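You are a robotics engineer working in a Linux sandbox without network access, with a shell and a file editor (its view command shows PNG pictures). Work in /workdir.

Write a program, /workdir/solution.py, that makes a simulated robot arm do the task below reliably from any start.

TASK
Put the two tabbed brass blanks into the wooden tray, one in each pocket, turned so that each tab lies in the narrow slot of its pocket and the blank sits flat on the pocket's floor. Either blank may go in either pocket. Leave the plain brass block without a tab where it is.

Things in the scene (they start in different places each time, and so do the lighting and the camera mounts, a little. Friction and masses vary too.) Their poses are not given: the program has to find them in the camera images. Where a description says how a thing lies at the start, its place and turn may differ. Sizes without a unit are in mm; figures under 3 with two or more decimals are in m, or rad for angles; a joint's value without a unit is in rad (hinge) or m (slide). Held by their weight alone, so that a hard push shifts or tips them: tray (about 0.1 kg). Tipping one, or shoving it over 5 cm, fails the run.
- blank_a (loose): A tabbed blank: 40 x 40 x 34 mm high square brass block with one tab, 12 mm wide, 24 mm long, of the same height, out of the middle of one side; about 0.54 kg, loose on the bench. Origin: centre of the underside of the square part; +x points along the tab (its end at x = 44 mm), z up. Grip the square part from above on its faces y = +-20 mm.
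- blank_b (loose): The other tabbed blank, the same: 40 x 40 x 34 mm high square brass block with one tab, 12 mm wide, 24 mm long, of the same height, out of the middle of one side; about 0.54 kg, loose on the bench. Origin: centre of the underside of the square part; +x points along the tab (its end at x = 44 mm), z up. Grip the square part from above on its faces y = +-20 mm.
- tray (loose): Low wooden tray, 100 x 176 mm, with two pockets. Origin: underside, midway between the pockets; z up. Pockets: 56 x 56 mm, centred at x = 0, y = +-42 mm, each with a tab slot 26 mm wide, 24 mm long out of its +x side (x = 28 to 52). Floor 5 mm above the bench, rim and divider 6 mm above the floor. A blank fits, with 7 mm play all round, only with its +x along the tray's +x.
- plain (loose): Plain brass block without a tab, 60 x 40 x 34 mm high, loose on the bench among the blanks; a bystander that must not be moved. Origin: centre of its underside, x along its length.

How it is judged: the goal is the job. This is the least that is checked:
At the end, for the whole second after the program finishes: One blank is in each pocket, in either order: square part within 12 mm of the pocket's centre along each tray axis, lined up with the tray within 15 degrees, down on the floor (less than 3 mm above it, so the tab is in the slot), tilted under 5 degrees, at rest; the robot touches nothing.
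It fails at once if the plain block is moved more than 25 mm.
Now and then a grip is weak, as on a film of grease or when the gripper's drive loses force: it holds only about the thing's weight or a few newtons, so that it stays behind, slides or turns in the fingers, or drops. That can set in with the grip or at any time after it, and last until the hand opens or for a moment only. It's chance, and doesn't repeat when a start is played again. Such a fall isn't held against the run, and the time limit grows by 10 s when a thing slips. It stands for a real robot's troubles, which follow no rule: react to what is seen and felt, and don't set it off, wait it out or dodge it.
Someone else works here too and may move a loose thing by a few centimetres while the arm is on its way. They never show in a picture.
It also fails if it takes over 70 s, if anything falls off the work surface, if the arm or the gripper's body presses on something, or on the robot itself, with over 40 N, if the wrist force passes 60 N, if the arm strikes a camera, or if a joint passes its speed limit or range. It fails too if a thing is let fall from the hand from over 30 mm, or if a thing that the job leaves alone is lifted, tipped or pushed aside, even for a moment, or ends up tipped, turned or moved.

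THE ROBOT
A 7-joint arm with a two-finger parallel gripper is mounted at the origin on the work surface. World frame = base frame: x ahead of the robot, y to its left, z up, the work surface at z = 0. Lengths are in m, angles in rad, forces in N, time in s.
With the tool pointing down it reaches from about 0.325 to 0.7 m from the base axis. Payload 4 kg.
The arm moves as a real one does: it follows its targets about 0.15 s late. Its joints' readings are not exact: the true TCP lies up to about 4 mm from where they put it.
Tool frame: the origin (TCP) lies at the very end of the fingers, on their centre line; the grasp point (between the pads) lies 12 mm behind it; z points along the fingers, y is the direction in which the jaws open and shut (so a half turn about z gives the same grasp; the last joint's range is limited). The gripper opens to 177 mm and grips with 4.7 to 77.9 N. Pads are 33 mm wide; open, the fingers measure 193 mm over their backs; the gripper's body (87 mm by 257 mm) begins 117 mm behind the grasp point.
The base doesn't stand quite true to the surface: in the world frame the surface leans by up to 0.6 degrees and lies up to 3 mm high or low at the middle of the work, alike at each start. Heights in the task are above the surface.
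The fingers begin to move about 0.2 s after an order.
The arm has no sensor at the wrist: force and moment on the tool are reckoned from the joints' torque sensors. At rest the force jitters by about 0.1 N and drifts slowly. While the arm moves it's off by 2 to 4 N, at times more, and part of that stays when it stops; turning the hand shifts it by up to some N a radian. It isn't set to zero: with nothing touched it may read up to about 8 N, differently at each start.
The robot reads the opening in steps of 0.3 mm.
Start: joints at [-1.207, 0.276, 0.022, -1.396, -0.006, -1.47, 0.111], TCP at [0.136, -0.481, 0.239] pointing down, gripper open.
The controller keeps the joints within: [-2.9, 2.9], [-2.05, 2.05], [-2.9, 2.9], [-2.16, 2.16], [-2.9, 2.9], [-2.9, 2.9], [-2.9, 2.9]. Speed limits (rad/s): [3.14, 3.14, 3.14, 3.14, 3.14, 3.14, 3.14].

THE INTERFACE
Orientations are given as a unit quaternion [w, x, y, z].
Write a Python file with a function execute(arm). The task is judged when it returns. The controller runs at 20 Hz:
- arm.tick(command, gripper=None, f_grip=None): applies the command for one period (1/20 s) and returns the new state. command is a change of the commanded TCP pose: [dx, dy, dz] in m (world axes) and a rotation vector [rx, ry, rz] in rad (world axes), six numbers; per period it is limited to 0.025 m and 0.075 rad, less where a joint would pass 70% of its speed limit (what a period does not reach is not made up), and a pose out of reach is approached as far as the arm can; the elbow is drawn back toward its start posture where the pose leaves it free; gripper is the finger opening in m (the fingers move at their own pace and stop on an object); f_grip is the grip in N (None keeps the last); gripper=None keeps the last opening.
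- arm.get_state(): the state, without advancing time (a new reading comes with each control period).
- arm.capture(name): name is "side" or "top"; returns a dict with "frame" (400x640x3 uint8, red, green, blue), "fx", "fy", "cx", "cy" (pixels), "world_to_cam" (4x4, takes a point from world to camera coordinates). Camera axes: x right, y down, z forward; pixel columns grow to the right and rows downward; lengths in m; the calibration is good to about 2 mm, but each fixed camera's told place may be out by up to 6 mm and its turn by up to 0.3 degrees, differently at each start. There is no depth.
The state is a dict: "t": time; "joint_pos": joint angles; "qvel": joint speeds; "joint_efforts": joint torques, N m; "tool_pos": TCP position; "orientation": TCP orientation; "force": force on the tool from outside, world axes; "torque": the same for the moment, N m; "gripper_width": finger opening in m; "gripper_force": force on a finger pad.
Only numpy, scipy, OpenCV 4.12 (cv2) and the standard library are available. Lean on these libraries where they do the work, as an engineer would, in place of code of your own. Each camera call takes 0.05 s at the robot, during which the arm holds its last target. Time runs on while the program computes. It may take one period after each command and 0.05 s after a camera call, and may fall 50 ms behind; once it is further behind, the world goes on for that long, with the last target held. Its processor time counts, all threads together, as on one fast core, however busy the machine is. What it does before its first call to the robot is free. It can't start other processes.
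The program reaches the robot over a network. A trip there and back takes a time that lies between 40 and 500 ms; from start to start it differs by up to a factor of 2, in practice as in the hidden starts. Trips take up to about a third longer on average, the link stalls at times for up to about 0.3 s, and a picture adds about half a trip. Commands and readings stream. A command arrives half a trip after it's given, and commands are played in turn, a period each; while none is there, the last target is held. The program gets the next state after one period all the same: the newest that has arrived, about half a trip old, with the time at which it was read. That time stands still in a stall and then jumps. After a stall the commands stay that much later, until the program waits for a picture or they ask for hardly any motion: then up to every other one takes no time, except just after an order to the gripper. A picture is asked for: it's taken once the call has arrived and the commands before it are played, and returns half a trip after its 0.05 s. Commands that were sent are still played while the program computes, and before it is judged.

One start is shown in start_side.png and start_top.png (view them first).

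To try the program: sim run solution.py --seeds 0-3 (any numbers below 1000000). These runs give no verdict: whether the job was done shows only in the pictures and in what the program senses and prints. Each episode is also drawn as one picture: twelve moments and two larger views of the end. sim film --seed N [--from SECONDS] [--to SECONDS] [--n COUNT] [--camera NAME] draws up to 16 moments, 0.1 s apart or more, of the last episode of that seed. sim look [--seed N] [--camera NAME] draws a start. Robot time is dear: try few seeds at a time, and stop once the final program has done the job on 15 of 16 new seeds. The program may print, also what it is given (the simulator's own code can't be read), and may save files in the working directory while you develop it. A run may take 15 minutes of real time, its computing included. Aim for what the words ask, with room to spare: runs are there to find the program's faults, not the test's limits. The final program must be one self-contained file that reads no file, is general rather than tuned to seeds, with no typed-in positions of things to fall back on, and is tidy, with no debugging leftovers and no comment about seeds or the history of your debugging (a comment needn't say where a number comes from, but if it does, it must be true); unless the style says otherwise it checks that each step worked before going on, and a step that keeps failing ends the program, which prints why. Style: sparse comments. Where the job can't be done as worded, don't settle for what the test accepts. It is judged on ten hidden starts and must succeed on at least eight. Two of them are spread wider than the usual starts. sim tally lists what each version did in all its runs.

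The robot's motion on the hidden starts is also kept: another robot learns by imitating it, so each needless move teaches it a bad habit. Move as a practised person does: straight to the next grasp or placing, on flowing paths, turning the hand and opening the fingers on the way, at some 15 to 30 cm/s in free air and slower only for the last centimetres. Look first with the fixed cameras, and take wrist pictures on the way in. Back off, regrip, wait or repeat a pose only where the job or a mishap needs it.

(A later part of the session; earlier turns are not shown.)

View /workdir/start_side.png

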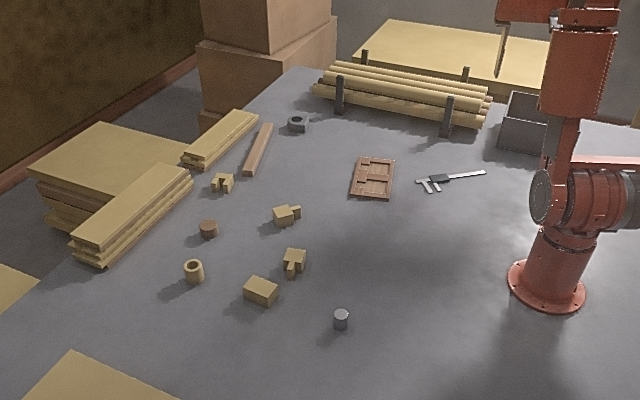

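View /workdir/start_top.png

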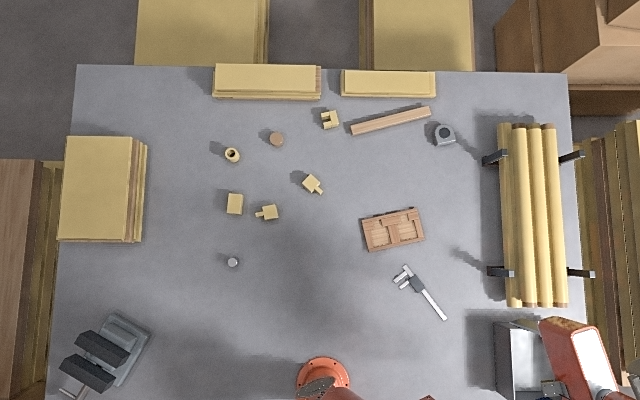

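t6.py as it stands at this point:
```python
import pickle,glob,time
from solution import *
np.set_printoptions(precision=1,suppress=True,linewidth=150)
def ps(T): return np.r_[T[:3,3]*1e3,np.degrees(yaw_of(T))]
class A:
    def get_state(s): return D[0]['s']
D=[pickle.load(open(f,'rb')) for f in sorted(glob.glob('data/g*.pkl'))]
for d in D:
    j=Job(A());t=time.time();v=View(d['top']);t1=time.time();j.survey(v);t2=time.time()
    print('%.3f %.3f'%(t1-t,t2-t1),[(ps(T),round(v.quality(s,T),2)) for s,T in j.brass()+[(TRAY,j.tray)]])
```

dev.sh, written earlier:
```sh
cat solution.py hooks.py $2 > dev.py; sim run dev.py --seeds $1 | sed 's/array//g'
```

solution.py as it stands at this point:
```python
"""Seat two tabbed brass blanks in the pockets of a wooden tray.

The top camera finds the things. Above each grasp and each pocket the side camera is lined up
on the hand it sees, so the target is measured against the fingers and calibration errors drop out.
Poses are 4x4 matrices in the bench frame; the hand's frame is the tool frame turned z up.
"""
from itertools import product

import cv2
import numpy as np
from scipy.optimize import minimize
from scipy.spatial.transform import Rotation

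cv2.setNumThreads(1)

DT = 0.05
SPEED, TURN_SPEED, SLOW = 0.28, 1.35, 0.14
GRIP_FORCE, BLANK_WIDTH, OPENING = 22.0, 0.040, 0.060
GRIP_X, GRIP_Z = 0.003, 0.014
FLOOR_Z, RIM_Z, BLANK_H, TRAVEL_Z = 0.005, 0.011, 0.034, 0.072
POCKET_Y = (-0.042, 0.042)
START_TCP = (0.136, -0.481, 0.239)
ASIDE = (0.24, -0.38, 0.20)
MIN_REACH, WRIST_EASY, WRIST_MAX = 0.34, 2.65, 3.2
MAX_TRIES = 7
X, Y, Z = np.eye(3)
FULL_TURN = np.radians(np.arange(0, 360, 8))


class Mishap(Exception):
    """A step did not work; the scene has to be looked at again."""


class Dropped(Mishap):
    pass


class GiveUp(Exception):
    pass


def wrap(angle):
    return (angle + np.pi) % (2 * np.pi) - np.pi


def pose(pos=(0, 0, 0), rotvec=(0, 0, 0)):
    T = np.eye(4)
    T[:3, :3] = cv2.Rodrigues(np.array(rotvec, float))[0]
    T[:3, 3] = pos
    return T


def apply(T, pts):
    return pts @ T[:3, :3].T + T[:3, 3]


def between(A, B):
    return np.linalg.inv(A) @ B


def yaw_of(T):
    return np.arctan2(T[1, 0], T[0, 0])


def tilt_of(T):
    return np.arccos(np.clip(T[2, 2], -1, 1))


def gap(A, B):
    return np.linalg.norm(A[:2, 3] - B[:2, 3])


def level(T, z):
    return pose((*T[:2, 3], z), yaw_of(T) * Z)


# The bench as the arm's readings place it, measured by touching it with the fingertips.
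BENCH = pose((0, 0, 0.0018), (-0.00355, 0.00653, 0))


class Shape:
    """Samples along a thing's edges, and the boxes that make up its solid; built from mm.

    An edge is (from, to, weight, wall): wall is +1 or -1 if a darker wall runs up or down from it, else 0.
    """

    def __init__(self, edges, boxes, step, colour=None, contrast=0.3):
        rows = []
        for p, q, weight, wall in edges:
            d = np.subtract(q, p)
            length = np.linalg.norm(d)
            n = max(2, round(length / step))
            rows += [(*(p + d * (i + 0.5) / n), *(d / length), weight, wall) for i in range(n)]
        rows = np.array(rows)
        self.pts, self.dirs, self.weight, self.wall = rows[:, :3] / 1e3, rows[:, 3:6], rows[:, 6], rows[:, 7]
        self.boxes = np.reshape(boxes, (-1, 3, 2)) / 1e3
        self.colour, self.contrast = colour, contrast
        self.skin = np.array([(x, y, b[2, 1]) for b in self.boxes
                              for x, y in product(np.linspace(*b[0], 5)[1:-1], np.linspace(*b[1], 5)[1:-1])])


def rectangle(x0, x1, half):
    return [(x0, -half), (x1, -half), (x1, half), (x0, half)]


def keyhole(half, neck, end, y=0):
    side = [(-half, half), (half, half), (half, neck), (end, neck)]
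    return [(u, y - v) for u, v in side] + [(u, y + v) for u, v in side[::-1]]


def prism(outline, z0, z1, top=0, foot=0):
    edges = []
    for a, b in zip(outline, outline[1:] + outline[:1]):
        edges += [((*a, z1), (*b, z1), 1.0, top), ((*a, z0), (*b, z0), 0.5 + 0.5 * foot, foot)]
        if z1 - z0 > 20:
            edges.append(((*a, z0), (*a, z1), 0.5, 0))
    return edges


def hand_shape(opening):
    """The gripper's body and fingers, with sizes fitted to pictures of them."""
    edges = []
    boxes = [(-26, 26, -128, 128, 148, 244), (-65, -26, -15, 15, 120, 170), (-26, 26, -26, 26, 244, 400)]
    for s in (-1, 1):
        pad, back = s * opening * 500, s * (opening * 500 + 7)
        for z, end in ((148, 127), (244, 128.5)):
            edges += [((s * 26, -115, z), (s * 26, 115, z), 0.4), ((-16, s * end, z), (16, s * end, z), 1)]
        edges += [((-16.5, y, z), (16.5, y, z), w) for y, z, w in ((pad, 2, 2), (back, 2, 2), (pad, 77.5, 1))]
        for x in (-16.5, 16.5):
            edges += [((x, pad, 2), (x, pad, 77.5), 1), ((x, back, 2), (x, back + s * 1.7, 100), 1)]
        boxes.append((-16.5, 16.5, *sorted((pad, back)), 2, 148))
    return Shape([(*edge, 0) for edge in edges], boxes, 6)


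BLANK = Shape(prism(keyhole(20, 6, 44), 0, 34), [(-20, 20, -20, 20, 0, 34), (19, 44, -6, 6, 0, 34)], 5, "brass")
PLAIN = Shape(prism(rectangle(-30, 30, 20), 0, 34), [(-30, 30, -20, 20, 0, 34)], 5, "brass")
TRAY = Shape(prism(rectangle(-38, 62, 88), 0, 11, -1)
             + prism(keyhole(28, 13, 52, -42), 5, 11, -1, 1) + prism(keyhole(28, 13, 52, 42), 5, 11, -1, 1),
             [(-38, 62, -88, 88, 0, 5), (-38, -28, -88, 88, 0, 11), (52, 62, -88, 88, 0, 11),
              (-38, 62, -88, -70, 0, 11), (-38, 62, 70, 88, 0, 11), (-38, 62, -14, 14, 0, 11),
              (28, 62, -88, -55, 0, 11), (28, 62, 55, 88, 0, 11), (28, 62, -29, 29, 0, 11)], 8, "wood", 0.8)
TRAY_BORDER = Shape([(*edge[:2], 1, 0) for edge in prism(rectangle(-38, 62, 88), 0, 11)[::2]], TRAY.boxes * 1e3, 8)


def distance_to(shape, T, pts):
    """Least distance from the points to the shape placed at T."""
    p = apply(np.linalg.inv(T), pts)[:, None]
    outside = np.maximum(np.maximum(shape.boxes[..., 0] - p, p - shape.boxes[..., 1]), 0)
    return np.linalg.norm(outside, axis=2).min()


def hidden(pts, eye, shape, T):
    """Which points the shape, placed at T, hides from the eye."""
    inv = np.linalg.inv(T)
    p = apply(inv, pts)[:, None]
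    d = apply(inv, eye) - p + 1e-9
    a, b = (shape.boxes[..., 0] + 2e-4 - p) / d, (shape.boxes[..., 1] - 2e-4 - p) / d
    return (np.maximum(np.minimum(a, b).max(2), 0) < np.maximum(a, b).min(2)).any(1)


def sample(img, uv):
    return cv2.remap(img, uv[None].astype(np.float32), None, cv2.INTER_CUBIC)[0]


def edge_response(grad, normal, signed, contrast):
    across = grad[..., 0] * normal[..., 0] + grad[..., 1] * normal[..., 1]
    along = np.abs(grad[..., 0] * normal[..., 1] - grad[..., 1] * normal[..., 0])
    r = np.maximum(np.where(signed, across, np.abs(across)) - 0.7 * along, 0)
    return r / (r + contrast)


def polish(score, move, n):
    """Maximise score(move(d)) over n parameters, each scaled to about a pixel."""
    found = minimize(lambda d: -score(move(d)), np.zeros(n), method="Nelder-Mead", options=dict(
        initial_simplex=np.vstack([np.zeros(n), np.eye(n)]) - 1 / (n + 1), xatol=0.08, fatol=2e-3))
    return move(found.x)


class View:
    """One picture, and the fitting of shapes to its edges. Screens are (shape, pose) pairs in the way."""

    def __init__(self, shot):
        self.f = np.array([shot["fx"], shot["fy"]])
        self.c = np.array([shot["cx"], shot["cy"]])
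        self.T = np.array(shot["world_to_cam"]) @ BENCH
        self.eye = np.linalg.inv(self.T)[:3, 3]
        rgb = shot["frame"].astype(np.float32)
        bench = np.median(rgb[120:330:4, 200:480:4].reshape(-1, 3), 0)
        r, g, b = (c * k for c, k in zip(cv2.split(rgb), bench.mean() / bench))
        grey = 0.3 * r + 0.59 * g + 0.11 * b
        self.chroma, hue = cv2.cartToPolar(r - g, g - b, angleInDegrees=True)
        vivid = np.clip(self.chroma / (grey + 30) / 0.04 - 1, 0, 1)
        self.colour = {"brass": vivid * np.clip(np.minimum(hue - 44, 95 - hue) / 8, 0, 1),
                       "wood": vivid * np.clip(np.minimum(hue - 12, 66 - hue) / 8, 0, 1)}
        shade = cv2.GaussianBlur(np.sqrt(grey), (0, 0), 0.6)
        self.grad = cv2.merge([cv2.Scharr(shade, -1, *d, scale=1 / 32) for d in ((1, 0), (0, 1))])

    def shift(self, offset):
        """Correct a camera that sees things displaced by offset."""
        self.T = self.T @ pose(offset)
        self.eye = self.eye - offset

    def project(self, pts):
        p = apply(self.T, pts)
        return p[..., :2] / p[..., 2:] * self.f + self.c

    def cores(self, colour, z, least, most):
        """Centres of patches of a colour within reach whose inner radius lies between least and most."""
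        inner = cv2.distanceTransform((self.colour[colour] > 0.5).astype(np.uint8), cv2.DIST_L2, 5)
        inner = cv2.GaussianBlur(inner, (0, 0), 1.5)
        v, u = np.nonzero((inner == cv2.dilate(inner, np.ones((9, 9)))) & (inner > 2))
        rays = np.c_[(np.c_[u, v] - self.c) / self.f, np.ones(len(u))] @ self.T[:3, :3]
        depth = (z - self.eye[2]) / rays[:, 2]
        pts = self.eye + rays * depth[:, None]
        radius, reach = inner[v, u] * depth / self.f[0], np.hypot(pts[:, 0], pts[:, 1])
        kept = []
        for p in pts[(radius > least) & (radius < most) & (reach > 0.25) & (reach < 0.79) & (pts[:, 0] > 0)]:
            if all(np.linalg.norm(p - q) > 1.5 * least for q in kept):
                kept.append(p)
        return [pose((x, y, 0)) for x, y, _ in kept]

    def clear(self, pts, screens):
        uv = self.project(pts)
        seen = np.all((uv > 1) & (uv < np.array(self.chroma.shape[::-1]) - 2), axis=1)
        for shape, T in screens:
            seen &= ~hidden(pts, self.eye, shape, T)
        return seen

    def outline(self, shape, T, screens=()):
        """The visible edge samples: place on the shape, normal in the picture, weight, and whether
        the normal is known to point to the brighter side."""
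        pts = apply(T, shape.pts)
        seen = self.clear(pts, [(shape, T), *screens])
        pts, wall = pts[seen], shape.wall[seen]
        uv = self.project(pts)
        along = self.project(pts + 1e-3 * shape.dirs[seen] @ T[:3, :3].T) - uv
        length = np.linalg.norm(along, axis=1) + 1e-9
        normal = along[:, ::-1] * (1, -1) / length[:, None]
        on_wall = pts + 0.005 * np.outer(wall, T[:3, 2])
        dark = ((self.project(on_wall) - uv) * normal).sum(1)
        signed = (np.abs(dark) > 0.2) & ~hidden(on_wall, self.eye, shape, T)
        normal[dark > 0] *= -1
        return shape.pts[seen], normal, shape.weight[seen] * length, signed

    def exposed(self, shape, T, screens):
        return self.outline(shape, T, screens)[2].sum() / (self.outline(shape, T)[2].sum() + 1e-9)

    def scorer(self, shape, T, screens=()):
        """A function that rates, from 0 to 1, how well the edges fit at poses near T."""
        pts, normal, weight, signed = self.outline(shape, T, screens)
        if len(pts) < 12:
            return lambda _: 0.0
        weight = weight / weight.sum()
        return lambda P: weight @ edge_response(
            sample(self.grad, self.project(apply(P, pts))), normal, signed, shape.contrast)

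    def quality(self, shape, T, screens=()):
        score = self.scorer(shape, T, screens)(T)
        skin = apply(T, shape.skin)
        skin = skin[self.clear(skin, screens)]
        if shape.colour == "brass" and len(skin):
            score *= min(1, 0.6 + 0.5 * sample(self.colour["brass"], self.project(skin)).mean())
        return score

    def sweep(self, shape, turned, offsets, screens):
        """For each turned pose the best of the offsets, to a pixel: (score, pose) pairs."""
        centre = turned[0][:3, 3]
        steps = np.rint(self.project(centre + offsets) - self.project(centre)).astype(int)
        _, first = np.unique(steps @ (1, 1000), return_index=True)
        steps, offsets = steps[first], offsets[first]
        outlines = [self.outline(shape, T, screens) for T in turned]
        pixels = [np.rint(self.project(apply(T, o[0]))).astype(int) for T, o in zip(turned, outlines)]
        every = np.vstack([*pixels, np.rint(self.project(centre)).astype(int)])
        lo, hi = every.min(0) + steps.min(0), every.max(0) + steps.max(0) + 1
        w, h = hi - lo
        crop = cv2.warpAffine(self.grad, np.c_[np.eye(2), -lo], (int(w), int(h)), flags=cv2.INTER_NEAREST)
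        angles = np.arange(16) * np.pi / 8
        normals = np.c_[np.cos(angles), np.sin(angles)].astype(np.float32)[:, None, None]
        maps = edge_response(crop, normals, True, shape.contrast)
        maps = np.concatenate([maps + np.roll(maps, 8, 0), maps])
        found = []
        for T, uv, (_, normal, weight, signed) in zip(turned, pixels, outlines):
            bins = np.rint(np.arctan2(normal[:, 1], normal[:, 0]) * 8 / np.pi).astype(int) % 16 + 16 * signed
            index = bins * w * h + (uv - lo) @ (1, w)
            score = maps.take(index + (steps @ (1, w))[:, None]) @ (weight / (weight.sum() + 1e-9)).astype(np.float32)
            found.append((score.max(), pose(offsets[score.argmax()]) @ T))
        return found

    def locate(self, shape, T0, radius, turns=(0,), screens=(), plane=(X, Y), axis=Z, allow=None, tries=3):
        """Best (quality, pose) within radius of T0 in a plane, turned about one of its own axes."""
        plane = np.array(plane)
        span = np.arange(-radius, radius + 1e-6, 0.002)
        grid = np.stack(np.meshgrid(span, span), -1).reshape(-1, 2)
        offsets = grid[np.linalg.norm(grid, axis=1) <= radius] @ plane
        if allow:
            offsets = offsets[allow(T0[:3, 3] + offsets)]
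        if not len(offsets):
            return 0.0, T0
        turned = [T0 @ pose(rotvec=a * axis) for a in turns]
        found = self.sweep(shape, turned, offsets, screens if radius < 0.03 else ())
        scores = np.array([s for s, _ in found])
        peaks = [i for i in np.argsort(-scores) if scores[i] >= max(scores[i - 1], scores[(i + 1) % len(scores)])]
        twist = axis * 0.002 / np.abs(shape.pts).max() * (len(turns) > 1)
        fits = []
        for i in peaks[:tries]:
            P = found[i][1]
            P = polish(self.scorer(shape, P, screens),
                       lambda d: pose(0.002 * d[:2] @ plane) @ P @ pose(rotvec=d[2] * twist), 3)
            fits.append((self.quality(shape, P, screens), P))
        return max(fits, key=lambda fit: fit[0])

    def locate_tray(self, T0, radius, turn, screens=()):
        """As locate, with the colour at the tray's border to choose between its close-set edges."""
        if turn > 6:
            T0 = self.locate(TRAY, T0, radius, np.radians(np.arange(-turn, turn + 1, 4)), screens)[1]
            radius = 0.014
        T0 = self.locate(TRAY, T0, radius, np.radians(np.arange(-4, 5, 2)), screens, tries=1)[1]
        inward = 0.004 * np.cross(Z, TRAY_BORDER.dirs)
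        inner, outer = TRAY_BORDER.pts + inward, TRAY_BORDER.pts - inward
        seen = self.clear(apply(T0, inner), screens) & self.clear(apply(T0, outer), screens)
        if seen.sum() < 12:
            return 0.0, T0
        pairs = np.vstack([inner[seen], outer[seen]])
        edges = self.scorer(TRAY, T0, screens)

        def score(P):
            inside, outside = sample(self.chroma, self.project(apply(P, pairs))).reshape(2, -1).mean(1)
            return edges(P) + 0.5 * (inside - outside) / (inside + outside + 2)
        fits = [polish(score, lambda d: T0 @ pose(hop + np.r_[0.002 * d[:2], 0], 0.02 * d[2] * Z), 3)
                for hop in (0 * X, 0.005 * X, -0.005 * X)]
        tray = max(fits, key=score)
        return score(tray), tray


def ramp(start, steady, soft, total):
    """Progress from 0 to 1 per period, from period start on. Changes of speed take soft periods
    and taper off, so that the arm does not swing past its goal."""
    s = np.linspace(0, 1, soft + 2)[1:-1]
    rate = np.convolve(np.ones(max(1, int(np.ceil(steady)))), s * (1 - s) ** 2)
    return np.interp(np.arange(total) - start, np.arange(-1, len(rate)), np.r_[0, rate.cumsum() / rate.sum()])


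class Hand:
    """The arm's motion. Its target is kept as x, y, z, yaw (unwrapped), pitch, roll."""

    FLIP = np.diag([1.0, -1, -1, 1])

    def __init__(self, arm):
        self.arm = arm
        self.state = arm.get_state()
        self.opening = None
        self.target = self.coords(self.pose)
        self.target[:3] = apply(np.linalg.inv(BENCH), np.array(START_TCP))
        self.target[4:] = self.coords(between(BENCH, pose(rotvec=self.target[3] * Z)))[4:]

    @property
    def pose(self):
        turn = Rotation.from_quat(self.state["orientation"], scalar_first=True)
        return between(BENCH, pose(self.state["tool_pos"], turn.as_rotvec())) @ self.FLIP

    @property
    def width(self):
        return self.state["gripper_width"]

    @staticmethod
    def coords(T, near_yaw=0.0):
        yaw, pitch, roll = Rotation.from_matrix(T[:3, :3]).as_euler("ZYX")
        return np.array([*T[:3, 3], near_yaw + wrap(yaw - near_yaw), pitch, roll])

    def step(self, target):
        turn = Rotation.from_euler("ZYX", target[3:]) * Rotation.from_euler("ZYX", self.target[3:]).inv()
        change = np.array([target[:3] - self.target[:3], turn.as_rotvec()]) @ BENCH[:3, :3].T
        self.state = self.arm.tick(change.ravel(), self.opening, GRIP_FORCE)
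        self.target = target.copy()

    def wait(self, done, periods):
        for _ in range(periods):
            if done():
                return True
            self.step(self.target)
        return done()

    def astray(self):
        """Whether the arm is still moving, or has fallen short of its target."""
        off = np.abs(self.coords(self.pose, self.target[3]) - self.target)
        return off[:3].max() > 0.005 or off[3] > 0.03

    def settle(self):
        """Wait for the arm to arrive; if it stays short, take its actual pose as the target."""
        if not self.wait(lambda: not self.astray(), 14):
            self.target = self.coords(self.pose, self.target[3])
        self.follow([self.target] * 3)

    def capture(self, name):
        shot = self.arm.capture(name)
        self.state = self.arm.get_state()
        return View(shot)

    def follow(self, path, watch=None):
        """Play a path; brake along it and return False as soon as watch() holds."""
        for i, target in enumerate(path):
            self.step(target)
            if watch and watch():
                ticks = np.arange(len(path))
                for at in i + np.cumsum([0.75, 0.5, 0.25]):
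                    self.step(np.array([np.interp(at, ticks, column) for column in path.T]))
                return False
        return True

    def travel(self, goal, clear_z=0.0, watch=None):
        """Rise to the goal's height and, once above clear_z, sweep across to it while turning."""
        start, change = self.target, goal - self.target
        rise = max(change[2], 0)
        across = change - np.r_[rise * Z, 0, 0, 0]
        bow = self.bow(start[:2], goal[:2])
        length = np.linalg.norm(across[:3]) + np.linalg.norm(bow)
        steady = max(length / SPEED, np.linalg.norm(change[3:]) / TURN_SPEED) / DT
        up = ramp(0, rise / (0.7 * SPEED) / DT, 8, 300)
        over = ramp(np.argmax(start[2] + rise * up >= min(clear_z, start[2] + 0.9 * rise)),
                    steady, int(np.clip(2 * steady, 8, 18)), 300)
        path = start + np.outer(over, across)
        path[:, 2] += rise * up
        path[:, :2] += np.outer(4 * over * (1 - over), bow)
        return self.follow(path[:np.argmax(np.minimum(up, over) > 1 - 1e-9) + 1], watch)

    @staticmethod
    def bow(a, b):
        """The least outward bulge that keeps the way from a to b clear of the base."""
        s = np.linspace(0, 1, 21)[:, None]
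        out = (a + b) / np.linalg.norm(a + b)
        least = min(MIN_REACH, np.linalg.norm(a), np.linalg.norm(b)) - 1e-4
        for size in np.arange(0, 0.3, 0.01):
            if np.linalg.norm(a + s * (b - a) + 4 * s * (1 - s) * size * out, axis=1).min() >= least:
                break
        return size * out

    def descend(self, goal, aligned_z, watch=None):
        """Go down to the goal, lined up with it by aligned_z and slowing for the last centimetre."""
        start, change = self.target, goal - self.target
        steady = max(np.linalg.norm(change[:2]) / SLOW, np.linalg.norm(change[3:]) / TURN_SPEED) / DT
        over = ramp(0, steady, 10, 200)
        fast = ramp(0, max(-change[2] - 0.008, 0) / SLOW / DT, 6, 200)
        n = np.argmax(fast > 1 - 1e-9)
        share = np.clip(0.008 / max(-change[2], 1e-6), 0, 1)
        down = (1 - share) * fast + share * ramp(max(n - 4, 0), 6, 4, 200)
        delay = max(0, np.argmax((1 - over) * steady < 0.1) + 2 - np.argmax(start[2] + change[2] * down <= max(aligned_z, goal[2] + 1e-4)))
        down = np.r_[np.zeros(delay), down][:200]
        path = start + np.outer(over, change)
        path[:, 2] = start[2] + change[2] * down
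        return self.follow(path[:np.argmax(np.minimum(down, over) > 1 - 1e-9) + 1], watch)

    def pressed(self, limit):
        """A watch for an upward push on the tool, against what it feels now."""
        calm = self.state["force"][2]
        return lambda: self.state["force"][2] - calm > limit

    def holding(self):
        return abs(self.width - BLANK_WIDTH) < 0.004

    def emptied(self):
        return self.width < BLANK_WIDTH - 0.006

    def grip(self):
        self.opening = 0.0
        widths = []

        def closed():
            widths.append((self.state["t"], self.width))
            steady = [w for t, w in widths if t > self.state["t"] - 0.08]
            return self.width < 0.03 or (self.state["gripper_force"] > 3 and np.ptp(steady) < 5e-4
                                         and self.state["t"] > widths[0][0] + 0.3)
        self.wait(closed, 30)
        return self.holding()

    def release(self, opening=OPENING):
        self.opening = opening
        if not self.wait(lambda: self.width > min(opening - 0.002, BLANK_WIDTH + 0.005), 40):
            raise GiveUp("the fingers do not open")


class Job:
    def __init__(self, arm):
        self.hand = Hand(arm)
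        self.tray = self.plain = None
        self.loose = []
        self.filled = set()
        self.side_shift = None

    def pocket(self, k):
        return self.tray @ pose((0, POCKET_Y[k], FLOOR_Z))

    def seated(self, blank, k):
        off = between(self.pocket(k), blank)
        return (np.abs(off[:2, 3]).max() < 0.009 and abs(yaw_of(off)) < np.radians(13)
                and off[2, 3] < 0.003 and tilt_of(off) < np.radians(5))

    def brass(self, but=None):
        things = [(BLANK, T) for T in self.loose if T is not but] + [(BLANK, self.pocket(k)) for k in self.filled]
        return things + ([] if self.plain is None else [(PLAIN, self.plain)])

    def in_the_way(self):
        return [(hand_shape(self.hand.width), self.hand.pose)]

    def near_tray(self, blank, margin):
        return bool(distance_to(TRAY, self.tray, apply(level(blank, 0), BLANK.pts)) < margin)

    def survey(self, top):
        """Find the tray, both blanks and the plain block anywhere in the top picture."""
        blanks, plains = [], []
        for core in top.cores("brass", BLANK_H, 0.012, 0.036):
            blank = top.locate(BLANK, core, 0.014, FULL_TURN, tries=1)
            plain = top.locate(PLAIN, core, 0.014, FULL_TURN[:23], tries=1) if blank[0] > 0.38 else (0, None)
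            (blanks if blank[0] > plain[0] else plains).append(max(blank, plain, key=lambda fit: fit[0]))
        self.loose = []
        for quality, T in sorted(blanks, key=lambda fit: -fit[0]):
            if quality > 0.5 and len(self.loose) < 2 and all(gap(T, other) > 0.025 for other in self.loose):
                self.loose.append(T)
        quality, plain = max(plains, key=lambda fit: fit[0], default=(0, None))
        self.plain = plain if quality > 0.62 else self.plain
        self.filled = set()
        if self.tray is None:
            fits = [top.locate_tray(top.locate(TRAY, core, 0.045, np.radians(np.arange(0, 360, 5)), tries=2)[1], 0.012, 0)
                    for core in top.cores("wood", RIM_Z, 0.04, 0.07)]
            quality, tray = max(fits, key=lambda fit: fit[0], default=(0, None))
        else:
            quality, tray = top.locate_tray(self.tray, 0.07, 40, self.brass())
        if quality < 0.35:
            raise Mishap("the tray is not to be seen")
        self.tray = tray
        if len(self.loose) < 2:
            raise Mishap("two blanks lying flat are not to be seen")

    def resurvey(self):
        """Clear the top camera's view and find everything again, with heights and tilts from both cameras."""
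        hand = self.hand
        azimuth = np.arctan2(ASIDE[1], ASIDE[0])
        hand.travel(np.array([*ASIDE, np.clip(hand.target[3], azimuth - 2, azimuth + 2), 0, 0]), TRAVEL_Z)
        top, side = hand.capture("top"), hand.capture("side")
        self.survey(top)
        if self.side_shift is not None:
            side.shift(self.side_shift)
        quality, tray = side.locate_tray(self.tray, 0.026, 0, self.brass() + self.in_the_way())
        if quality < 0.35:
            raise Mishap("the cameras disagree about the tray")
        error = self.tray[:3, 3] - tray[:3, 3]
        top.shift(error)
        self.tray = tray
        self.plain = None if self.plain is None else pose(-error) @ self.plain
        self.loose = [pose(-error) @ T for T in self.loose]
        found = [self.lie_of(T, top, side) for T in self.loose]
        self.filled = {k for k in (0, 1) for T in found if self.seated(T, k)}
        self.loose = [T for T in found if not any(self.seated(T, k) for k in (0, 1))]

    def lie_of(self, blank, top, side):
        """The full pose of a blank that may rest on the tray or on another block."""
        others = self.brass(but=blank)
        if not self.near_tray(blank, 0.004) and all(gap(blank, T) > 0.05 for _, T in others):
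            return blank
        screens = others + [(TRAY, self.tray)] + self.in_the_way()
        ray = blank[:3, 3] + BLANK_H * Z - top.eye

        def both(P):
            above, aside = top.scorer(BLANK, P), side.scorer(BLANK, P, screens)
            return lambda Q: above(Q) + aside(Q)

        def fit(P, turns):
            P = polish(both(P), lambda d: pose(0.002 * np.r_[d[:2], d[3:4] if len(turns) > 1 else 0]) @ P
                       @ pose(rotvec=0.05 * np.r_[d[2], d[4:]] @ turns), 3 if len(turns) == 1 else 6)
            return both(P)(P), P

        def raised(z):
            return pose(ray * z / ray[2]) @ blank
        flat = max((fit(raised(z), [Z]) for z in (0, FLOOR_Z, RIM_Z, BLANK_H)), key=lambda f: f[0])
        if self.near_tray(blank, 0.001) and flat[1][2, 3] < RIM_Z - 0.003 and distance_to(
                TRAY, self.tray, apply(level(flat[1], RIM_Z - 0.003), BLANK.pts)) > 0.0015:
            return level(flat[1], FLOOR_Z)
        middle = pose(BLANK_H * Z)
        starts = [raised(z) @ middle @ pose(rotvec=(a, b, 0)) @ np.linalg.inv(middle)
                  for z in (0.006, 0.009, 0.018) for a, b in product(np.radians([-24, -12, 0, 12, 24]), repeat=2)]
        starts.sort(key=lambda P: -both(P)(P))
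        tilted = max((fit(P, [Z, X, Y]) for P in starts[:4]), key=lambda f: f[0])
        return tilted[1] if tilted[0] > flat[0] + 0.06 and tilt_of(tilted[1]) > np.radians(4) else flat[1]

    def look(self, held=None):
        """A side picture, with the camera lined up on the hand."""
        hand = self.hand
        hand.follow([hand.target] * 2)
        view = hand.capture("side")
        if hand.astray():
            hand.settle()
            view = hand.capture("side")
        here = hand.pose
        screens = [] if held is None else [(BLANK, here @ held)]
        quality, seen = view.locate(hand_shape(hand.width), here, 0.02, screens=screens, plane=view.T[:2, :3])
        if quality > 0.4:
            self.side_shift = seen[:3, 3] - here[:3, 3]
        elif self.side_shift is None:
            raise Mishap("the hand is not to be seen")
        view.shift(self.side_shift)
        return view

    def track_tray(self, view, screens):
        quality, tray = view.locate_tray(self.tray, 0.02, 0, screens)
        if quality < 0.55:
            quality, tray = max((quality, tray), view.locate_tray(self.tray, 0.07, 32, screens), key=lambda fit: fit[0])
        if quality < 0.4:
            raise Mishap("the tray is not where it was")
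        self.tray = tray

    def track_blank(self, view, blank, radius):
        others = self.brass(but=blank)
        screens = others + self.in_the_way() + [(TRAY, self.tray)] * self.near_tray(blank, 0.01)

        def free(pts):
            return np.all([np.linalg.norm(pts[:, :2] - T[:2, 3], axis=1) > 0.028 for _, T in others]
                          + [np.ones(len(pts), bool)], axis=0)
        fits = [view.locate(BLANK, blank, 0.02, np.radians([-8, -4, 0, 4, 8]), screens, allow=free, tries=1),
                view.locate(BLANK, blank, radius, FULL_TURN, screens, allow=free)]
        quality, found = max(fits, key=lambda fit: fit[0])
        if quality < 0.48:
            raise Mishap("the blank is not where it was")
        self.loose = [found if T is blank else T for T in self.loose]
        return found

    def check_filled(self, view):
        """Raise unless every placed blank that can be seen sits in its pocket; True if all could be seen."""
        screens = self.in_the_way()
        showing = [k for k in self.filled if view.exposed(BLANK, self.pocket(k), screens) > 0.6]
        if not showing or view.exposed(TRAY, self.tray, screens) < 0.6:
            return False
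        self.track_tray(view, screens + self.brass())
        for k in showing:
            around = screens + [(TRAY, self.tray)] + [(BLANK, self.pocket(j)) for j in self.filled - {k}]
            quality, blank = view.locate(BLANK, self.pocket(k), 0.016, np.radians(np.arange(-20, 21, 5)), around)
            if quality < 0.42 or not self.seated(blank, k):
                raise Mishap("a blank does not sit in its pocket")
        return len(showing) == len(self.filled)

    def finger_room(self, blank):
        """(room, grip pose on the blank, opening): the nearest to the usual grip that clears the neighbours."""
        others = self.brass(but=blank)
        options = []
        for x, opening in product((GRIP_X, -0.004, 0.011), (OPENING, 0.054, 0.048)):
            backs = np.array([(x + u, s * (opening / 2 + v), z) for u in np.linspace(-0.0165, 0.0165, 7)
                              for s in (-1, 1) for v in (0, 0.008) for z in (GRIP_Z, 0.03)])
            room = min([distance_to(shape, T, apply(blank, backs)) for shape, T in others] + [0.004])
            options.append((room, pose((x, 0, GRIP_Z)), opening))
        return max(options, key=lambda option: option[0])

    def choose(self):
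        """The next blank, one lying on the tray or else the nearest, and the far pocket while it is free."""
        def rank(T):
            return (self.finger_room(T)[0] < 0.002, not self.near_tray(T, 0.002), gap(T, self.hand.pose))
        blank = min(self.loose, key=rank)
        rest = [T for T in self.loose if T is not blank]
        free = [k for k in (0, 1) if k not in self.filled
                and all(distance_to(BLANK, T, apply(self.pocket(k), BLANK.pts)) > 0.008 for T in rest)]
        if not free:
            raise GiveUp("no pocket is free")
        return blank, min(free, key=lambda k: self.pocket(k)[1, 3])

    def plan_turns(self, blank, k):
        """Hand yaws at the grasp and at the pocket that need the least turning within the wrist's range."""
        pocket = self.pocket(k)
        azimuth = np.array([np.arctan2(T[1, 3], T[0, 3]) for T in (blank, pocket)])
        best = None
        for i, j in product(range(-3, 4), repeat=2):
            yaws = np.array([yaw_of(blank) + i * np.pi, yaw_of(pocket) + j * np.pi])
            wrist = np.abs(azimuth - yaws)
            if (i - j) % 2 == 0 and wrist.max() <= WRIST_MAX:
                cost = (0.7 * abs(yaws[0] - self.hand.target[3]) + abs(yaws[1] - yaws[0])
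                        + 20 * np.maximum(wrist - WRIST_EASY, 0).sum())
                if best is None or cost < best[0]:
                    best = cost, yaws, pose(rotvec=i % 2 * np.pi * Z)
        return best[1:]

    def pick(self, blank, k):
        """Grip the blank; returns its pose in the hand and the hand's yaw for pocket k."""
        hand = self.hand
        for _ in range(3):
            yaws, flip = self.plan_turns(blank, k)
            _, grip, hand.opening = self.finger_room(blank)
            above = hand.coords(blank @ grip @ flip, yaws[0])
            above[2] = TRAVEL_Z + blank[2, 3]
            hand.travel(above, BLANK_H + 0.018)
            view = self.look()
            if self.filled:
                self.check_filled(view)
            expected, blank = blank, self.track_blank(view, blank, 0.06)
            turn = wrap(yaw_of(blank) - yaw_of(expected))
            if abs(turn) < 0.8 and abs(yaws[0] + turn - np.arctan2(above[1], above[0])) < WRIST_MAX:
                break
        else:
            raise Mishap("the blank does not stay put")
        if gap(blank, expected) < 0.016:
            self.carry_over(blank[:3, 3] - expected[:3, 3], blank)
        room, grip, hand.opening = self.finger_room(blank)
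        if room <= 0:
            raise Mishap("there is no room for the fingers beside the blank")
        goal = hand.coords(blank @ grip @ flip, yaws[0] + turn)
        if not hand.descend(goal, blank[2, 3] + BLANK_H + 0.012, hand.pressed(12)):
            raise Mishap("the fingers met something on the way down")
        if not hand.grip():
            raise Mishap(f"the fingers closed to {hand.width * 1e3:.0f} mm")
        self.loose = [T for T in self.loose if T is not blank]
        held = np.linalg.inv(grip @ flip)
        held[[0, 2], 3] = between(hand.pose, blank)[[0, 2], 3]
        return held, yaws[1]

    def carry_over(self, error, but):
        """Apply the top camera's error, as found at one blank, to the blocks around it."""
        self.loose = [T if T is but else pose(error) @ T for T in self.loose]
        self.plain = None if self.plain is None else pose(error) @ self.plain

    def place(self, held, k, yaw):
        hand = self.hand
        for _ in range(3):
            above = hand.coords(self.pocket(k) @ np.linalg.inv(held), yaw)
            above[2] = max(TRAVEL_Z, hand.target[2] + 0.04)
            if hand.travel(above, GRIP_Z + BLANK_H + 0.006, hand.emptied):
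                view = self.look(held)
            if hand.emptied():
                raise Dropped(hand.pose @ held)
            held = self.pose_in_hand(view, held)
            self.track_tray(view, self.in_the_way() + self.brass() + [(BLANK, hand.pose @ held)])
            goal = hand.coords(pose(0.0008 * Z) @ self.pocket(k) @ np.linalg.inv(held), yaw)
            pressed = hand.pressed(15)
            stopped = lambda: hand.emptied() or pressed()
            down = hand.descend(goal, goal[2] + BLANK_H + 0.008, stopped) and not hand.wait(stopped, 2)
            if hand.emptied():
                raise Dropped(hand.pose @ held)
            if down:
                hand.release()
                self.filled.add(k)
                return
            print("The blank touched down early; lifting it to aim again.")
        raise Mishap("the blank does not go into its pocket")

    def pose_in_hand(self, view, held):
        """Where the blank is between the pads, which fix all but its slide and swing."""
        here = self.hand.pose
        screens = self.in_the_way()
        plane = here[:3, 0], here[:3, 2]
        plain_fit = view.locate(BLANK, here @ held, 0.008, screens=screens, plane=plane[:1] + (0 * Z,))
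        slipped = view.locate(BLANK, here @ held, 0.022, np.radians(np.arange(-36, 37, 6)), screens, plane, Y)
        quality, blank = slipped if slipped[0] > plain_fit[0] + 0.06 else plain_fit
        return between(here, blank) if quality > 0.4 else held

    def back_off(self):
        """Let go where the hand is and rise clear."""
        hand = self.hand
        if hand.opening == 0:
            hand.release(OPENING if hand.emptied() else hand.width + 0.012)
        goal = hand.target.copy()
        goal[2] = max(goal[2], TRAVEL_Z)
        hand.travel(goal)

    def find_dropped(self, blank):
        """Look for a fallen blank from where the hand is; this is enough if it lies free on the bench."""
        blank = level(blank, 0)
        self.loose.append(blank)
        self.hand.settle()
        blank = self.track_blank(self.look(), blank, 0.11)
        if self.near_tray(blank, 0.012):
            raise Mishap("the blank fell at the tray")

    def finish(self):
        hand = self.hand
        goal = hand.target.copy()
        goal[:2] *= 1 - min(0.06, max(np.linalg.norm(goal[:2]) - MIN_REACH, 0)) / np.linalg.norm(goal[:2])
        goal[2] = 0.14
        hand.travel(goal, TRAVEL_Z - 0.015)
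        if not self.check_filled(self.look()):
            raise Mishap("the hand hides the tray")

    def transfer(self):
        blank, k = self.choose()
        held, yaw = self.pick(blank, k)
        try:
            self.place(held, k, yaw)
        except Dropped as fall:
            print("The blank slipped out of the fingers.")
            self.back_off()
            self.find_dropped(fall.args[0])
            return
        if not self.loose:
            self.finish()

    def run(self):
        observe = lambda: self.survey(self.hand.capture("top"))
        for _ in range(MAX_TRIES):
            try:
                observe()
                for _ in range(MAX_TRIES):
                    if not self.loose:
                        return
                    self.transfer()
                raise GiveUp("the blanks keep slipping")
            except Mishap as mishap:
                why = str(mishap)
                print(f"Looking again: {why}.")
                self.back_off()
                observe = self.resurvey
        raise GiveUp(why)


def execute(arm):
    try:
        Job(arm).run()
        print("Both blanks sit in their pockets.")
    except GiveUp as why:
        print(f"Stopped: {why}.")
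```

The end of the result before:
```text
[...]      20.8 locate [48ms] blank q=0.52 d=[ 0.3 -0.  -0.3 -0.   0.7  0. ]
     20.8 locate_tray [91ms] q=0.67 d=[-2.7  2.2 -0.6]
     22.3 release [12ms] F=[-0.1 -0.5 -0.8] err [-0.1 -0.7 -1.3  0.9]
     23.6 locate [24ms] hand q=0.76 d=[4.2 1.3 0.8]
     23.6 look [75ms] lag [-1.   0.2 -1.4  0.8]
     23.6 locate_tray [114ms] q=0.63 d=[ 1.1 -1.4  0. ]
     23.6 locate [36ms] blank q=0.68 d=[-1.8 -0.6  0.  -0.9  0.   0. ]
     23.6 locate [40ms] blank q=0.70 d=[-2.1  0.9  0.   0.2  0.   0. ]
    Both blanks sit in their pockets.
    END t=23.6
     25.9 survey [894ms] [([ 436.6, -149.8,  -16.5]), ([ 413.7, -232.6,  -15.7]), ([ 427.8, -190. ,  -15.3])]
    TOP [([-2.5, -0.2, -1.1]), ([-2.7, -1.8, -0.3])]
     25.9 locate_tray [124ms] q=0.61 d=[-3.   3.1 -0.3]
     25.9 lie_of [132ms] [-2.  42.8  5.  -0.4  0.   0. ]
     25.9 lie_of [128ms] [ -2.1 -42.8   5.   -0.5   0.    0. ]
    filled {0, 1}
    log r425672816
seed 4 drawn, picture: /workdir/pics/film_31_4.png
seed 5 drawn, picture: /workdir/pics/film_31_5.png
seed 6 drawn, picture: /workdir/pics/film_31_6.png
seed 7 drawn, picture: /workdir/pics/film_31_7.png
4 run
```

```bash
cd /workdir; python3 - <<'E'
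s=open('solution.py').read()
def rep(a,b):
    global s
    assert s.count(a)==1,a
    s=s.replace(a,b)
a=s.index('        self.skin = ');b=s.index('def rectangle')
s=s[:a]+'''        shares = np.array([s for s in product((0, 0.2, 0.5, 0.8, 1), repeat=3) if sum(v in (0, 1) for v in s) == 1])
        self.skin = np.vstack([box[:, 0] + shares * (box[:, 1] - box[:, 0]) for box in self.boxes])


'''+s[b:]
a=s.index('        skin = apply(T, shape.skin)');b=s.index('    def sweep')
s=s[:a]+'''        if shape.brass:
            skin = apply(T, shape.skin)
            skin = skin[self.clear(skin, [(shape, T), *screens])]
            if len(skin):
                score *= np.clip(2 * sample(self.colour["brass"], self.project(skin)).mean() - 0.8, 0.3, 1)
        return score

'''+s[b:]
rep('colour=None, contrast','brass=False, contrast');rep('self.colour, self.contrast = colour, contrast','self.brass, self.contrast = brass, contrast')
s=s.replace(', 5, "brass")',', 5, True)');rep('8, "wood", 0.8)','8, contrast=0.8)')
rep('''        if quality < 0.4:
            raise Mishap("the tray is not where''','''        if quality < 0.37:
            raise Mishap("the tray is not where''')
rep('if quality < 0.55:','if quality < 0.5:')
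rep('''slipped if slipped[0] > plain_fit[0] + 0.06 else plain_fit''','''slipped if slipped[0] > max(firm[0] + 0.07, 0.45) else firm''')
rep('plain_fit = view','firm = view');rep('plane=plane[:1] + (0 * Z,))','plane=(plane[0], 0 * Z))')
rep('if quality > 0.4 else held','if quality > 0.35 else held')
open('solution.py','w').write(s)
E
OMP_NUM_THREADS=1 python3 t6.py | sed 's/array//g;s/np.float64//g' | grep -o '(0\.[0-9]*)' | paste - - - - | tr '\n' '|'; cat > t9.py <<'E'
import pickle,glob
from solution import *
np.set_printoptions(precision=1,suppress=True,linewidth=150)
def ps(T): return np.r_[T[:3,3]*1e3, np.degrees(Rotation.from_matrix(T[:3,:3]).as_euler('ZYX'))]
for f in sorted(glob.glob('data/r[124]*.pkl')):
  for i,(n,sh,s) in enumerate(pickle.load(open(f,'rb'))['shots']):
    if n=='side' and abs(s['gripper_width']-.04)<.002:
        class A:
            get_state=lambda _:s
        h=Hand(A());here=h.pose;v=View(sh);H=hand_shape(h.width)
        held=np.linalg.inv(pose((GRIP_X,0,GRIP_Z))@pose(rotvec=Z*np.pi*(abs(yaw_of(here))>1.6)))
        q,seen=v.locate(H,here,.02,screens=[(BLANK,here@held)],plane=v.T[:2,:3]);v.shift(seen[:3,3]-here[:3,3])
        pl=here[:3,0],here[:3,2];sc=[(H,here)]
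        a=v.locate(BLANK,here@held,.008,screens=sc,plane=(pl[0],0*Z));b=v.locate(BLANK,here@held,.022,np.radians(np.arange(-36,37,6)),sc,pl,Y)
        w=v.locate(BLANK,pose(.01*Z)@here@held,.008,screens=sc,plane=(pl[0],0*Z))
        print(f[5:10],i,'%.2f %.2f  wrong-z %.2f'%(a[0],b[0],w[0]),ps(between(here@held,a[1]))[0].round(1),ps(between(here@held,b[1]))[[0,2,4]])
E
OMP_NUM_THREADS=1 python3 t9.py
```

```text
(0.76)	(0.72)	(0.75)	(0.33)|(0.73)	(0.72)	(0.69)	(0.35)|(0.74)	(0.7)	(0.76)	(0.3)|(0.76)	(0.71)	(0.83)	(0.37)|(0.75)	(0.67)	(0.74)	(0.32)|(0.8)	(0.77)	(0.72)	(0.23)|(0.72)	(0.7)	(0.75)	(0.33)|(0.69)	(0.66)	(0.79)	(0.33)|(0.79)	(0.72)	(0.73)	(0.27)|(0.75)	(0.68)	(0.79)	(0.27)|(0.74)	(0.67)	(0.77)	(0.3)|(0.78)	(0.63)	(0.71)	(0.36)|r1033 3 0.58 0.56  wrong-z 0.43 -1.0 [-1.1  1.4 -1.6]
r1033 4 0.61 0.66  wrong-z 0.44 -0.4 [-0.7  1.1 -1.1]
r1033 7 0.55 0.59  wrong-z 0.18 -1.0 [ 0.3  0.5 -2.8]
r1047 3 0.19 0.20  wrong-z 0.11 2.1 [0.5 0.9 0.7]
r1047 4 0.32 0.44  wrong-z 0.12 2.5 [ 0.6  2.  -0.9]
r1047 6 0.19 0.23  wrong-z 0.10 3.3 [ 14.8   9.4 -22.1]
r2024 2 0.14 0.16  wrong-z 0.12 -2.3 [-3.   1.7  2. ]
r2024 4 0.15 0.17  wrong-z 0.12 5.9 [1.4 3.7 2.1]
r2090 2 0.48 0.58  wrong-z 0.28 -1.3 [-2.4  3.4 -2.4]
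r2090 4 0.23 0.22  wrong-z 0.12 1.6 [1.7 1.2 0.1]
r2092 2 0.19 0.20  wrong-z 0.13 7.0 [4.4 1.5 2. ]
r2092 4 0.50 0.53  wrong-z 0.25 3.3 [-0.7  1.3  4.5]
r2240 4 0.56 0.58  wrong-z 0.31 -1.3 [-2.4  3.2  3.9]
r2240 6 0.44 0.50  wrong-z 0.37 1.6 [-2.3  1.5  0.8]
r4191 2 0.57 0.58  wrong-z 0.30 2.2 [2.7 2.3 0. ]
r4191 4 0.36 0.37  wrong-z 0.14 -0.7 [-0.4  0.2 -0.6]
r4228 2 0.17 0.18  wrong-z 0.10 -1.2 [-2.2  0.6  6. ]
r4228 4 0.16 0.18  wrong-z 0.11 3.0 [-0.9  2.3  6. ]
r4256 2 0.24 0.28  wrong-z 0.11 1.8 [0.9 1.3 1.3]
r4256 4 0.16 0.17  wrong-z 0.09 -1.6 [-1.8  1.1  0.9]
r4525 2 0.60 0.64  wrong-z 0.28 0.5 [ 0.8  1.1 -2.1]
r4525 6 0.66 0.68  wrong-z 0.31 -1.0 [ 1.4 -0.4 -3.1]
```

```bash
cd /workdir; python3 - <<'E'
s=open('t9.py').read()
s=s[:s.index("        print(f[5:10]")]+'''        sk=apply(b[1],BLANK.skin);sk=sk[v.clear(sk,[(BLANK,b[1]),*sc])];rgb=sh['frame'].astype(np.float32)
        bench=np.median(rgb[120:330:4,200:480:4].reshape(-1,3),0);c=sample(rgb*(bench.mean()/bench),v.project(sk))
        hue=np.degrees(np.arctan2(c[:,1]-c[:,2],c[:,0]-c[:,1]));ch=np.hypot(c[:,1]-c[:,2],c[:,0]-c[:,1])/(c.mean(1)+30)
        print(f[5:10],i,len(sk),np.percentile(hue,[10,30,50,90]),np.percentile(ch,[10,30,50,90])*100)
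'''
open('t10.py','w').write(s)
E
OMP_NUM_THREADS=1 python3 t10.py
```

```text
r1033 3 31 [42.  51.7 56.  65.4] [ 8.1  8.9 11.  24.4]
r1033 4 30 [45.  52.3 55.7 59.6] [ 7.8  8.6  9.7 25.5]
r1033 7 30 [51.5 53.5 57.1 61.3] [ 7.2  9.  16.5 21.1]
r1047 3 18 [42.9 47.1 48.1 53.7] [ 9.4 16.1 20.2 24.6]
r1047 4 18 [46.7 49.3 51.3 54.5] [ 9.4 13.6 18.2 21.3]
r1047 6 17 [-57.5  48.8  50.9  53.5] [ 0.8  8.8 18.5 22.4]
r2024 2 20 [39.6 44.6 49.  51.6] [11.  13.9 14.6 18.8]
r2024 4 19 [14.  40.3 43.6 49.7] [ 1.5 11.3 16.5 22.3]
r2090 2 20 [43.8 51.4 53.  55.2] [ 9.8 12.  19.7 22.9]
r2090 4 18 [39.9 48.5 50.4 52.4] [ 8.1 12.2 21.2 23.1]
r2092 2 20 [44.8 47.2 48.8 54.1] [ 2.8 11.9 18.6 22.7]
r2092 4 18 [47.6 53.1 54.  57.7] [ 8.2 15.9 20.3 25.1]
r2240 4 33 [51.2 55.7 58.3 69.7] [ 9.3 12.4 16.3 27.3]
r2240 6 30 [51.3 57.5 61.5 71.4] [18.9 21.1 24.3 27.6]
r4191 2 26 [46.4 50.7 54.9 58.4] [ 9.  12.7 15.9 23.5]
r4191 4 25 [44.6 47.4 52.  57.6] [10.7 14.8 19.4 23. ]
r4228 2 20 [17.3 38.9 44.6 51. ] [ 5.1 10.9 15.  17.5]
r4228 4 19 [39.7 42.7 46.5 52.2] [ 6.3 12.1 17.7 21.7]
r4256 2 25 [47.4 49.3 51.6 58.8] [ 5.1  7.7  9.4 13.7]
r4256 4 24 [43.8 45.8 49.1 56.1] [ 4.9  7.3  9.8 15.7]
r4525 2 21 [48.9 53.6 63.2 64. ] [12.7 15.6 17.3 23.9]
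r4525 6 21 [56.1 61.5 62.9 66. ] [ 9.5 16.3 20.3 25.3]
```

```bash
cd /workdir; python3 - <<'E'
s=open('solution.py').read()
def rep(a,b):
    global s
    assert s.count(a)==1,a
    s=s.replace(a,b)
a=s.index('        vivid = ');b=s.index('        shade = ')
s=s[:a]+'''        vivid = np.clip(self.chroma / (grey + 30) / 0.03 - 1, 0, 1)
        self.colour = {name: vivid * np.clip(np.minimum(hue - lo, hi - hue) / 8, 0, 1)
                       for name, lo, hi in (("brass", 44, 95), ("shaded brass", 30, 95), ("wood", 12, 66))}
'''+s[b:]
rep('np.clip(2 * sample(self.colour["brass"], self.project(skin)).mean() - 0.8, 0.3, 1)','np.clip(2 * sample(self.colour["shaded brass"], self.project(skin)).mean() - 0.7, 0.3, 1)')
open('solution.py','w').write(s)
E
OMP_NUM_THREADS=1 python3 t6.py | sed 's/array//g;s/np.float64//g' | grep -o '(0\.[0-9]*)' | paste - - - - | tr '\n' '|';echo; OMP_NUM_THREADS=1 python3 t9.py
cat > inj_drop.py <<'E'

# dev only: let the blank go once, part-way through the first carry
_step=Hand.step; INJ=dict(done=False,n=0)
def step(self,target):
    j=JOB[0] if JOB else None
    if j and j.tray is not None and not INJ['done'] and self.opening==0 and target[2]>.065 and gap(pose(target[:3]),j.tray)<DIST:
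        INJ['n']+=1; self.opening=.046; _step(self,target); self.opening=0.0
        if INJ['n']>=5: INJ['done']=True; print('INJECTED drop',NOW[0])
    else: _step(self,target)
Hand.step=step
E
(echo DIST=0.3; cat inj_drop.py) > i1.py; sh dev.sh 0,8 i1.py | grep -v 'hand q\|look \|locate_tray'
```

```text
(0.76)	(0.72)	(0.75)	(0.33)|(0.73)	(0.72)	(0.68)	(0.35)|(0.74)	(0.7)	(0.76)	(0.3)|(0.76)	(0.71)	(0.83)	(0.36)|(0.75)	(0.67)	(0.74)	(0.33)|(0.8)	(0.77)	(0.72)	(0.23)|(0.72)	(0.7)	(0.75)	(0.33)|(0.69)	(0.66)	(0.79)	(0.33)|(0.79)	(0.72)	(0.73)	(0.27)|(0.75)	(0.68)	(0.79)	(0.27)|(0.74)	(0.67)	(0.77)	(0.3)|(0.78)	(0.63)	(0.71)	(0.36)|
r1033 3 0.77 0.82  wrong-z 0.45 -1.0 [-1.1  1.4 -1.6]
r1033 4 0.78 0.82  wrong-z 0.49 -0.4 [-0.7  1.1 -1.1]
r1033 7 0.56 0.62  wrong-z 0.27 -1.0 [ 0.3  0.5 -2.8]
r1047 3 0.63 0.66  wrong-z 0.35 2.1 [0.5 0.9 0.7]
r1047 4 0.63 0.66  wrong-z 0.23 2.5 [ 0.6  2.  -0.9]
r1047 6 0.57 0.65  wrong-z 0.19 3.3 [ 2.1  1.6 -0.4]
r2024 2 0.48 0.54  wrong-z 0.38 -2.3 [-3.   1.7  2. ]
r2024 4 0.41 0.56  wrong-z 0.39 5.9 [1.4 3.7 2.1]
r2090 2 0.63 0.73  wrong-z 0.35 -1.3 [-2.4  3.4 -2.4]
r2090 4 0.60 0.60  wrong-z 0.22 1.6 [1.7 1.2 0.1]
r2092 2 0.50 0.60  wrong-z 0.28 7.0 [4.4 1.5 2. ]
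r2092 4 0.58 0.60  wrong-z 0.27 3.3 [-0.7  1.3  4.5]
r2240 4 0.56 0.58  wrong-z 0.41 -1.3 [-2.4  3.2  3.9]
r2240 6 0.48 0.50  wrong-z 0.37 1.6 [-2.3  1.5  0.8]
r4191 2 0.64 0.68  wrong-z 0.43 2.2 [2.7 2.3 0. ]
r4191 4 0.64 0.66  wrong-z 0.30 -0.7 [-0.4  0.2 -0.6]
r4228 2 0.55 0.49  wrong-z 0.32 -1.2 [-2.2  0.6  6. ]
r4228 4 0.49 0.60  wrong-z 0.36 3.0 [-0.9  2.3  6. ]
r4256 2 0.64 0.66  wrong-z 0.30 1.8 [0.9 1.3 1.3]
r4256 4 0.53 0.55  wrong-z 0.26 -1.6 [-1.8  1.1  0.9]
r4525 2 0.66 0.67  wrong-z 0.38 0.5 [ 0.8  1.1 -2.1]
r4525 6 0.66 0.68  wrong-z 0.35 -1.0 [ 1.4 -0.4 -3.1]
seed 0: ran (33.87 s, 1.42 s of it while the program computed)
  peaks (forces smoothed over 0.04 s; joint_speed as a share of its limit): {'wrist_N': 8.01, 'joint_speed': 0.46}
  printed:
      0.1 survey [1827ms] [([ 529.3,  210.7, -118.4]), ([428.3, 198.8, 172.1]), ([ 499.2, -307.1,  -28. ])]
      4.9 locate [128ms] blank q=0.62 d=[ 7.8 -0.6  0.   0.9  0.   0. ]
      6.5 grip [14ms] w=39.8 f=22.0 err [-2.2  0.9 -1.3  3.2]
    INJECTED drop 8.325
    The blank slipped out of the fingers.
      9.4 release [14ms] F=[-7.2 -6.5 -3.2] err [ 1.1 -0.4 -0.4 -2. ]
     10.2 locate [28ms] blank q=0.05 d=[ 11.  -13.9   0.  -12.9   0.    0. ]
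     10.2 locate [132ms] blank q=0.64 d=[76.  51.1  0.  33.8  0.   0. ]
     12.0 locate [120ms] blank q=0.68 d=[-0.7 -0.2  0.   0.7  0.   0. ]
     13.4 grip [15ms] w=39.8 f=22.0 err [-0.4 -0.4 -0.4 -0.4]
     16.3 locate [20ms] blank q=0.70 d=[ 0.4 -0.   0.  -0.   0.  -0. ]
     16.3 locate [84ms] blank q=0.70 d=[ 0.7  0.   0.9 -0.  -1.1 -0. ]
     18.0 release [11ms] F=[-5.2  0.4 -4.2] err [ 0.5 -0.8 -1.9  1.1]
     21.5 locate [52ms] blank q=0.64 d=[-2.2  0.1  0.   0.1  0.   0. ]
     21.5 locate [172ms] blank q=0.66 d=[-0.6 -2.5  0.  -0.   0.   0. ]
     23.1 grip [20ms] w=39.8 f=22.0 err [ 0.4 -0.5 -1.5  1.6]
     26.4 locate [20ms] blank q=0.60 d=[ 1.9 -0.   0.   0.   0.  -0. ]
     26.4 locate [68ms] blank q=0.53 d=[ 3.2 -0.  -1.1  0.  -0.4 -0. ]
     28.2 release [18ms] F=[-5.7  1.7 -3.6] err [ 0.1 -0.7 -0.2  0.3]
     29.6 locate [40ms] blank q=0.60 d=[-1.8  1.   0.  -0.4  0.   0. ]
     29.6 locate [44ms] blank q=0.68 d=[-2.1  0.3  0.   1.   0.   0. ]
    Both blanks sit in their pockets.
    END t=29.6
     32.1 survey [1076ms] [([ 517.7, -271.2,  -27.2]), ([ 477.5, -344.6,  -29.7]), ([ 498.7, -307. ,  -27.6])]
    TOP [([-0.8, -0.6,  0.5]), ([-2.4,  0.2, -2.1])]
     32.1 lie_of [124ms] [-1.5 41.8  5.   0.9  0.   0. ]
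     32.1 lie_of [112ms] [ -2.  -41.    5.   -0.7   0.    0. ]
    filled {0, 1}
    log r645921116
seed 8: ran (32.13 s, 1.25 s of it while the program computed)
  peaks (forces smoothed over 0.04 s; joint_speed as a share of its limit): {'wrist_N': 9.42, 'joint_speed': 0.34}; upsets: ['blank_a was moved 16 mm at 3.3 s']
  printed:
      0.1 survey [1976ms] [([548.4,  82.9,   2.5]), ([519. , 296.6, -37.9]), ([ 532.9, -253. ,   16.5])]
      4.5 locate [124ms] blank q=0.64 d=[ 6.4 16.2  0.   1.8  0.   0. ]
      6.1 grip [14ms] w=40.3 f=21.7 err [-2.5  1.  -1.5  2.7]
    INJECTED drop 7.15
    The blank slipped out of the fingers.
      8.2 release [14ms] F=[6.9 0.4 1.3] err [ 0.6 -0.   0.   2. ]
      9.0 locate [28ms] blank q=0.08 d=[-21.6  -6.3   0.    7.7   0.    0. ]
      9.0 locate [160ms] blank q=0.55 d=[ -6.1  96.6   0.  -15.8   0.    0. ]
     10.7 locate [100ms] blank q=0.64 d=[ 0.5 -1.1  0.   2.   0.   0. ]
     12.3 grip [17ms] w=39.8 f=22.0 err [-0.2  0.  -0.3  6.4]
     14.9 locate [20ms] blank q=0.67 d=[-2.3  0.  -0.  -0.   0.  -0. ]
     14.9 locate [72ms] blank q=0.66 d=[-2.2 -0.  -0.5 -0.  -1.   0. ]
     16.4 release [11ms] F=[7.7 1.  1.4] err [-0.1 -0.6 -0.  -0. ]
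     20.0 locate [32ms] blank q=0.69 d=[-0.4 -1.2  0.  -0.5  0.   0. ]
     20.0 locate [124ms] blank q=0.60 d=[-6.8  1.5  0.  -2.5  0.   0. ]
     21.7 grip [21ms] w=40.1 f=21.9 err [ 0.1  0.1 -0.6  1.9]
     25.1 locate [20ms] blank q=0.44 d=[-1.1 -0.   0.   0.   0.  -0. ]
     25.1 locate [68ms] blank q=0.40 d=[-2.1  0.   1.4  0.   1.4  0. ]
     26.8 release [15ms] F=[6.8 2.5 0.7] err [ 0.9 -1.  -0.3  0.1]
     28.2 locate [40ms] blank q=0.69 d=[-1.2 -0.9  0.  -1.   0.   0. ]
     28.2 locate [40ms] blank q=0.73 d=[-1.4 -0.3  0.  -1.   0.   0. ]
    Both blanks sit in their pockets.
    END t=28.2
     30.5 survey [728ms] [([ 545.1, -297.6,   16.4]), ([ 521.2, -217.2,   18.1]), ([ 532.9, -254.7,   16.4])]
    TOP [([-0.5, -1. , -0. ]), ([-0.6, -1.5,  1.6])]
     30.5 lie_of [92ms] [ -0.7 -43.    5.   -0.1   0.    0. ]
     30.5 lie_of [112ms] [-0.7 41.1  5.   0.3  0.   0. ]
    filled {0, 1}
    log r642189383
seed 0 drawn, picture: /workdir/pics/film_33_0.png
seed 8 drawn, picture: /workdir/pics/film_33_8.png
2 run
```

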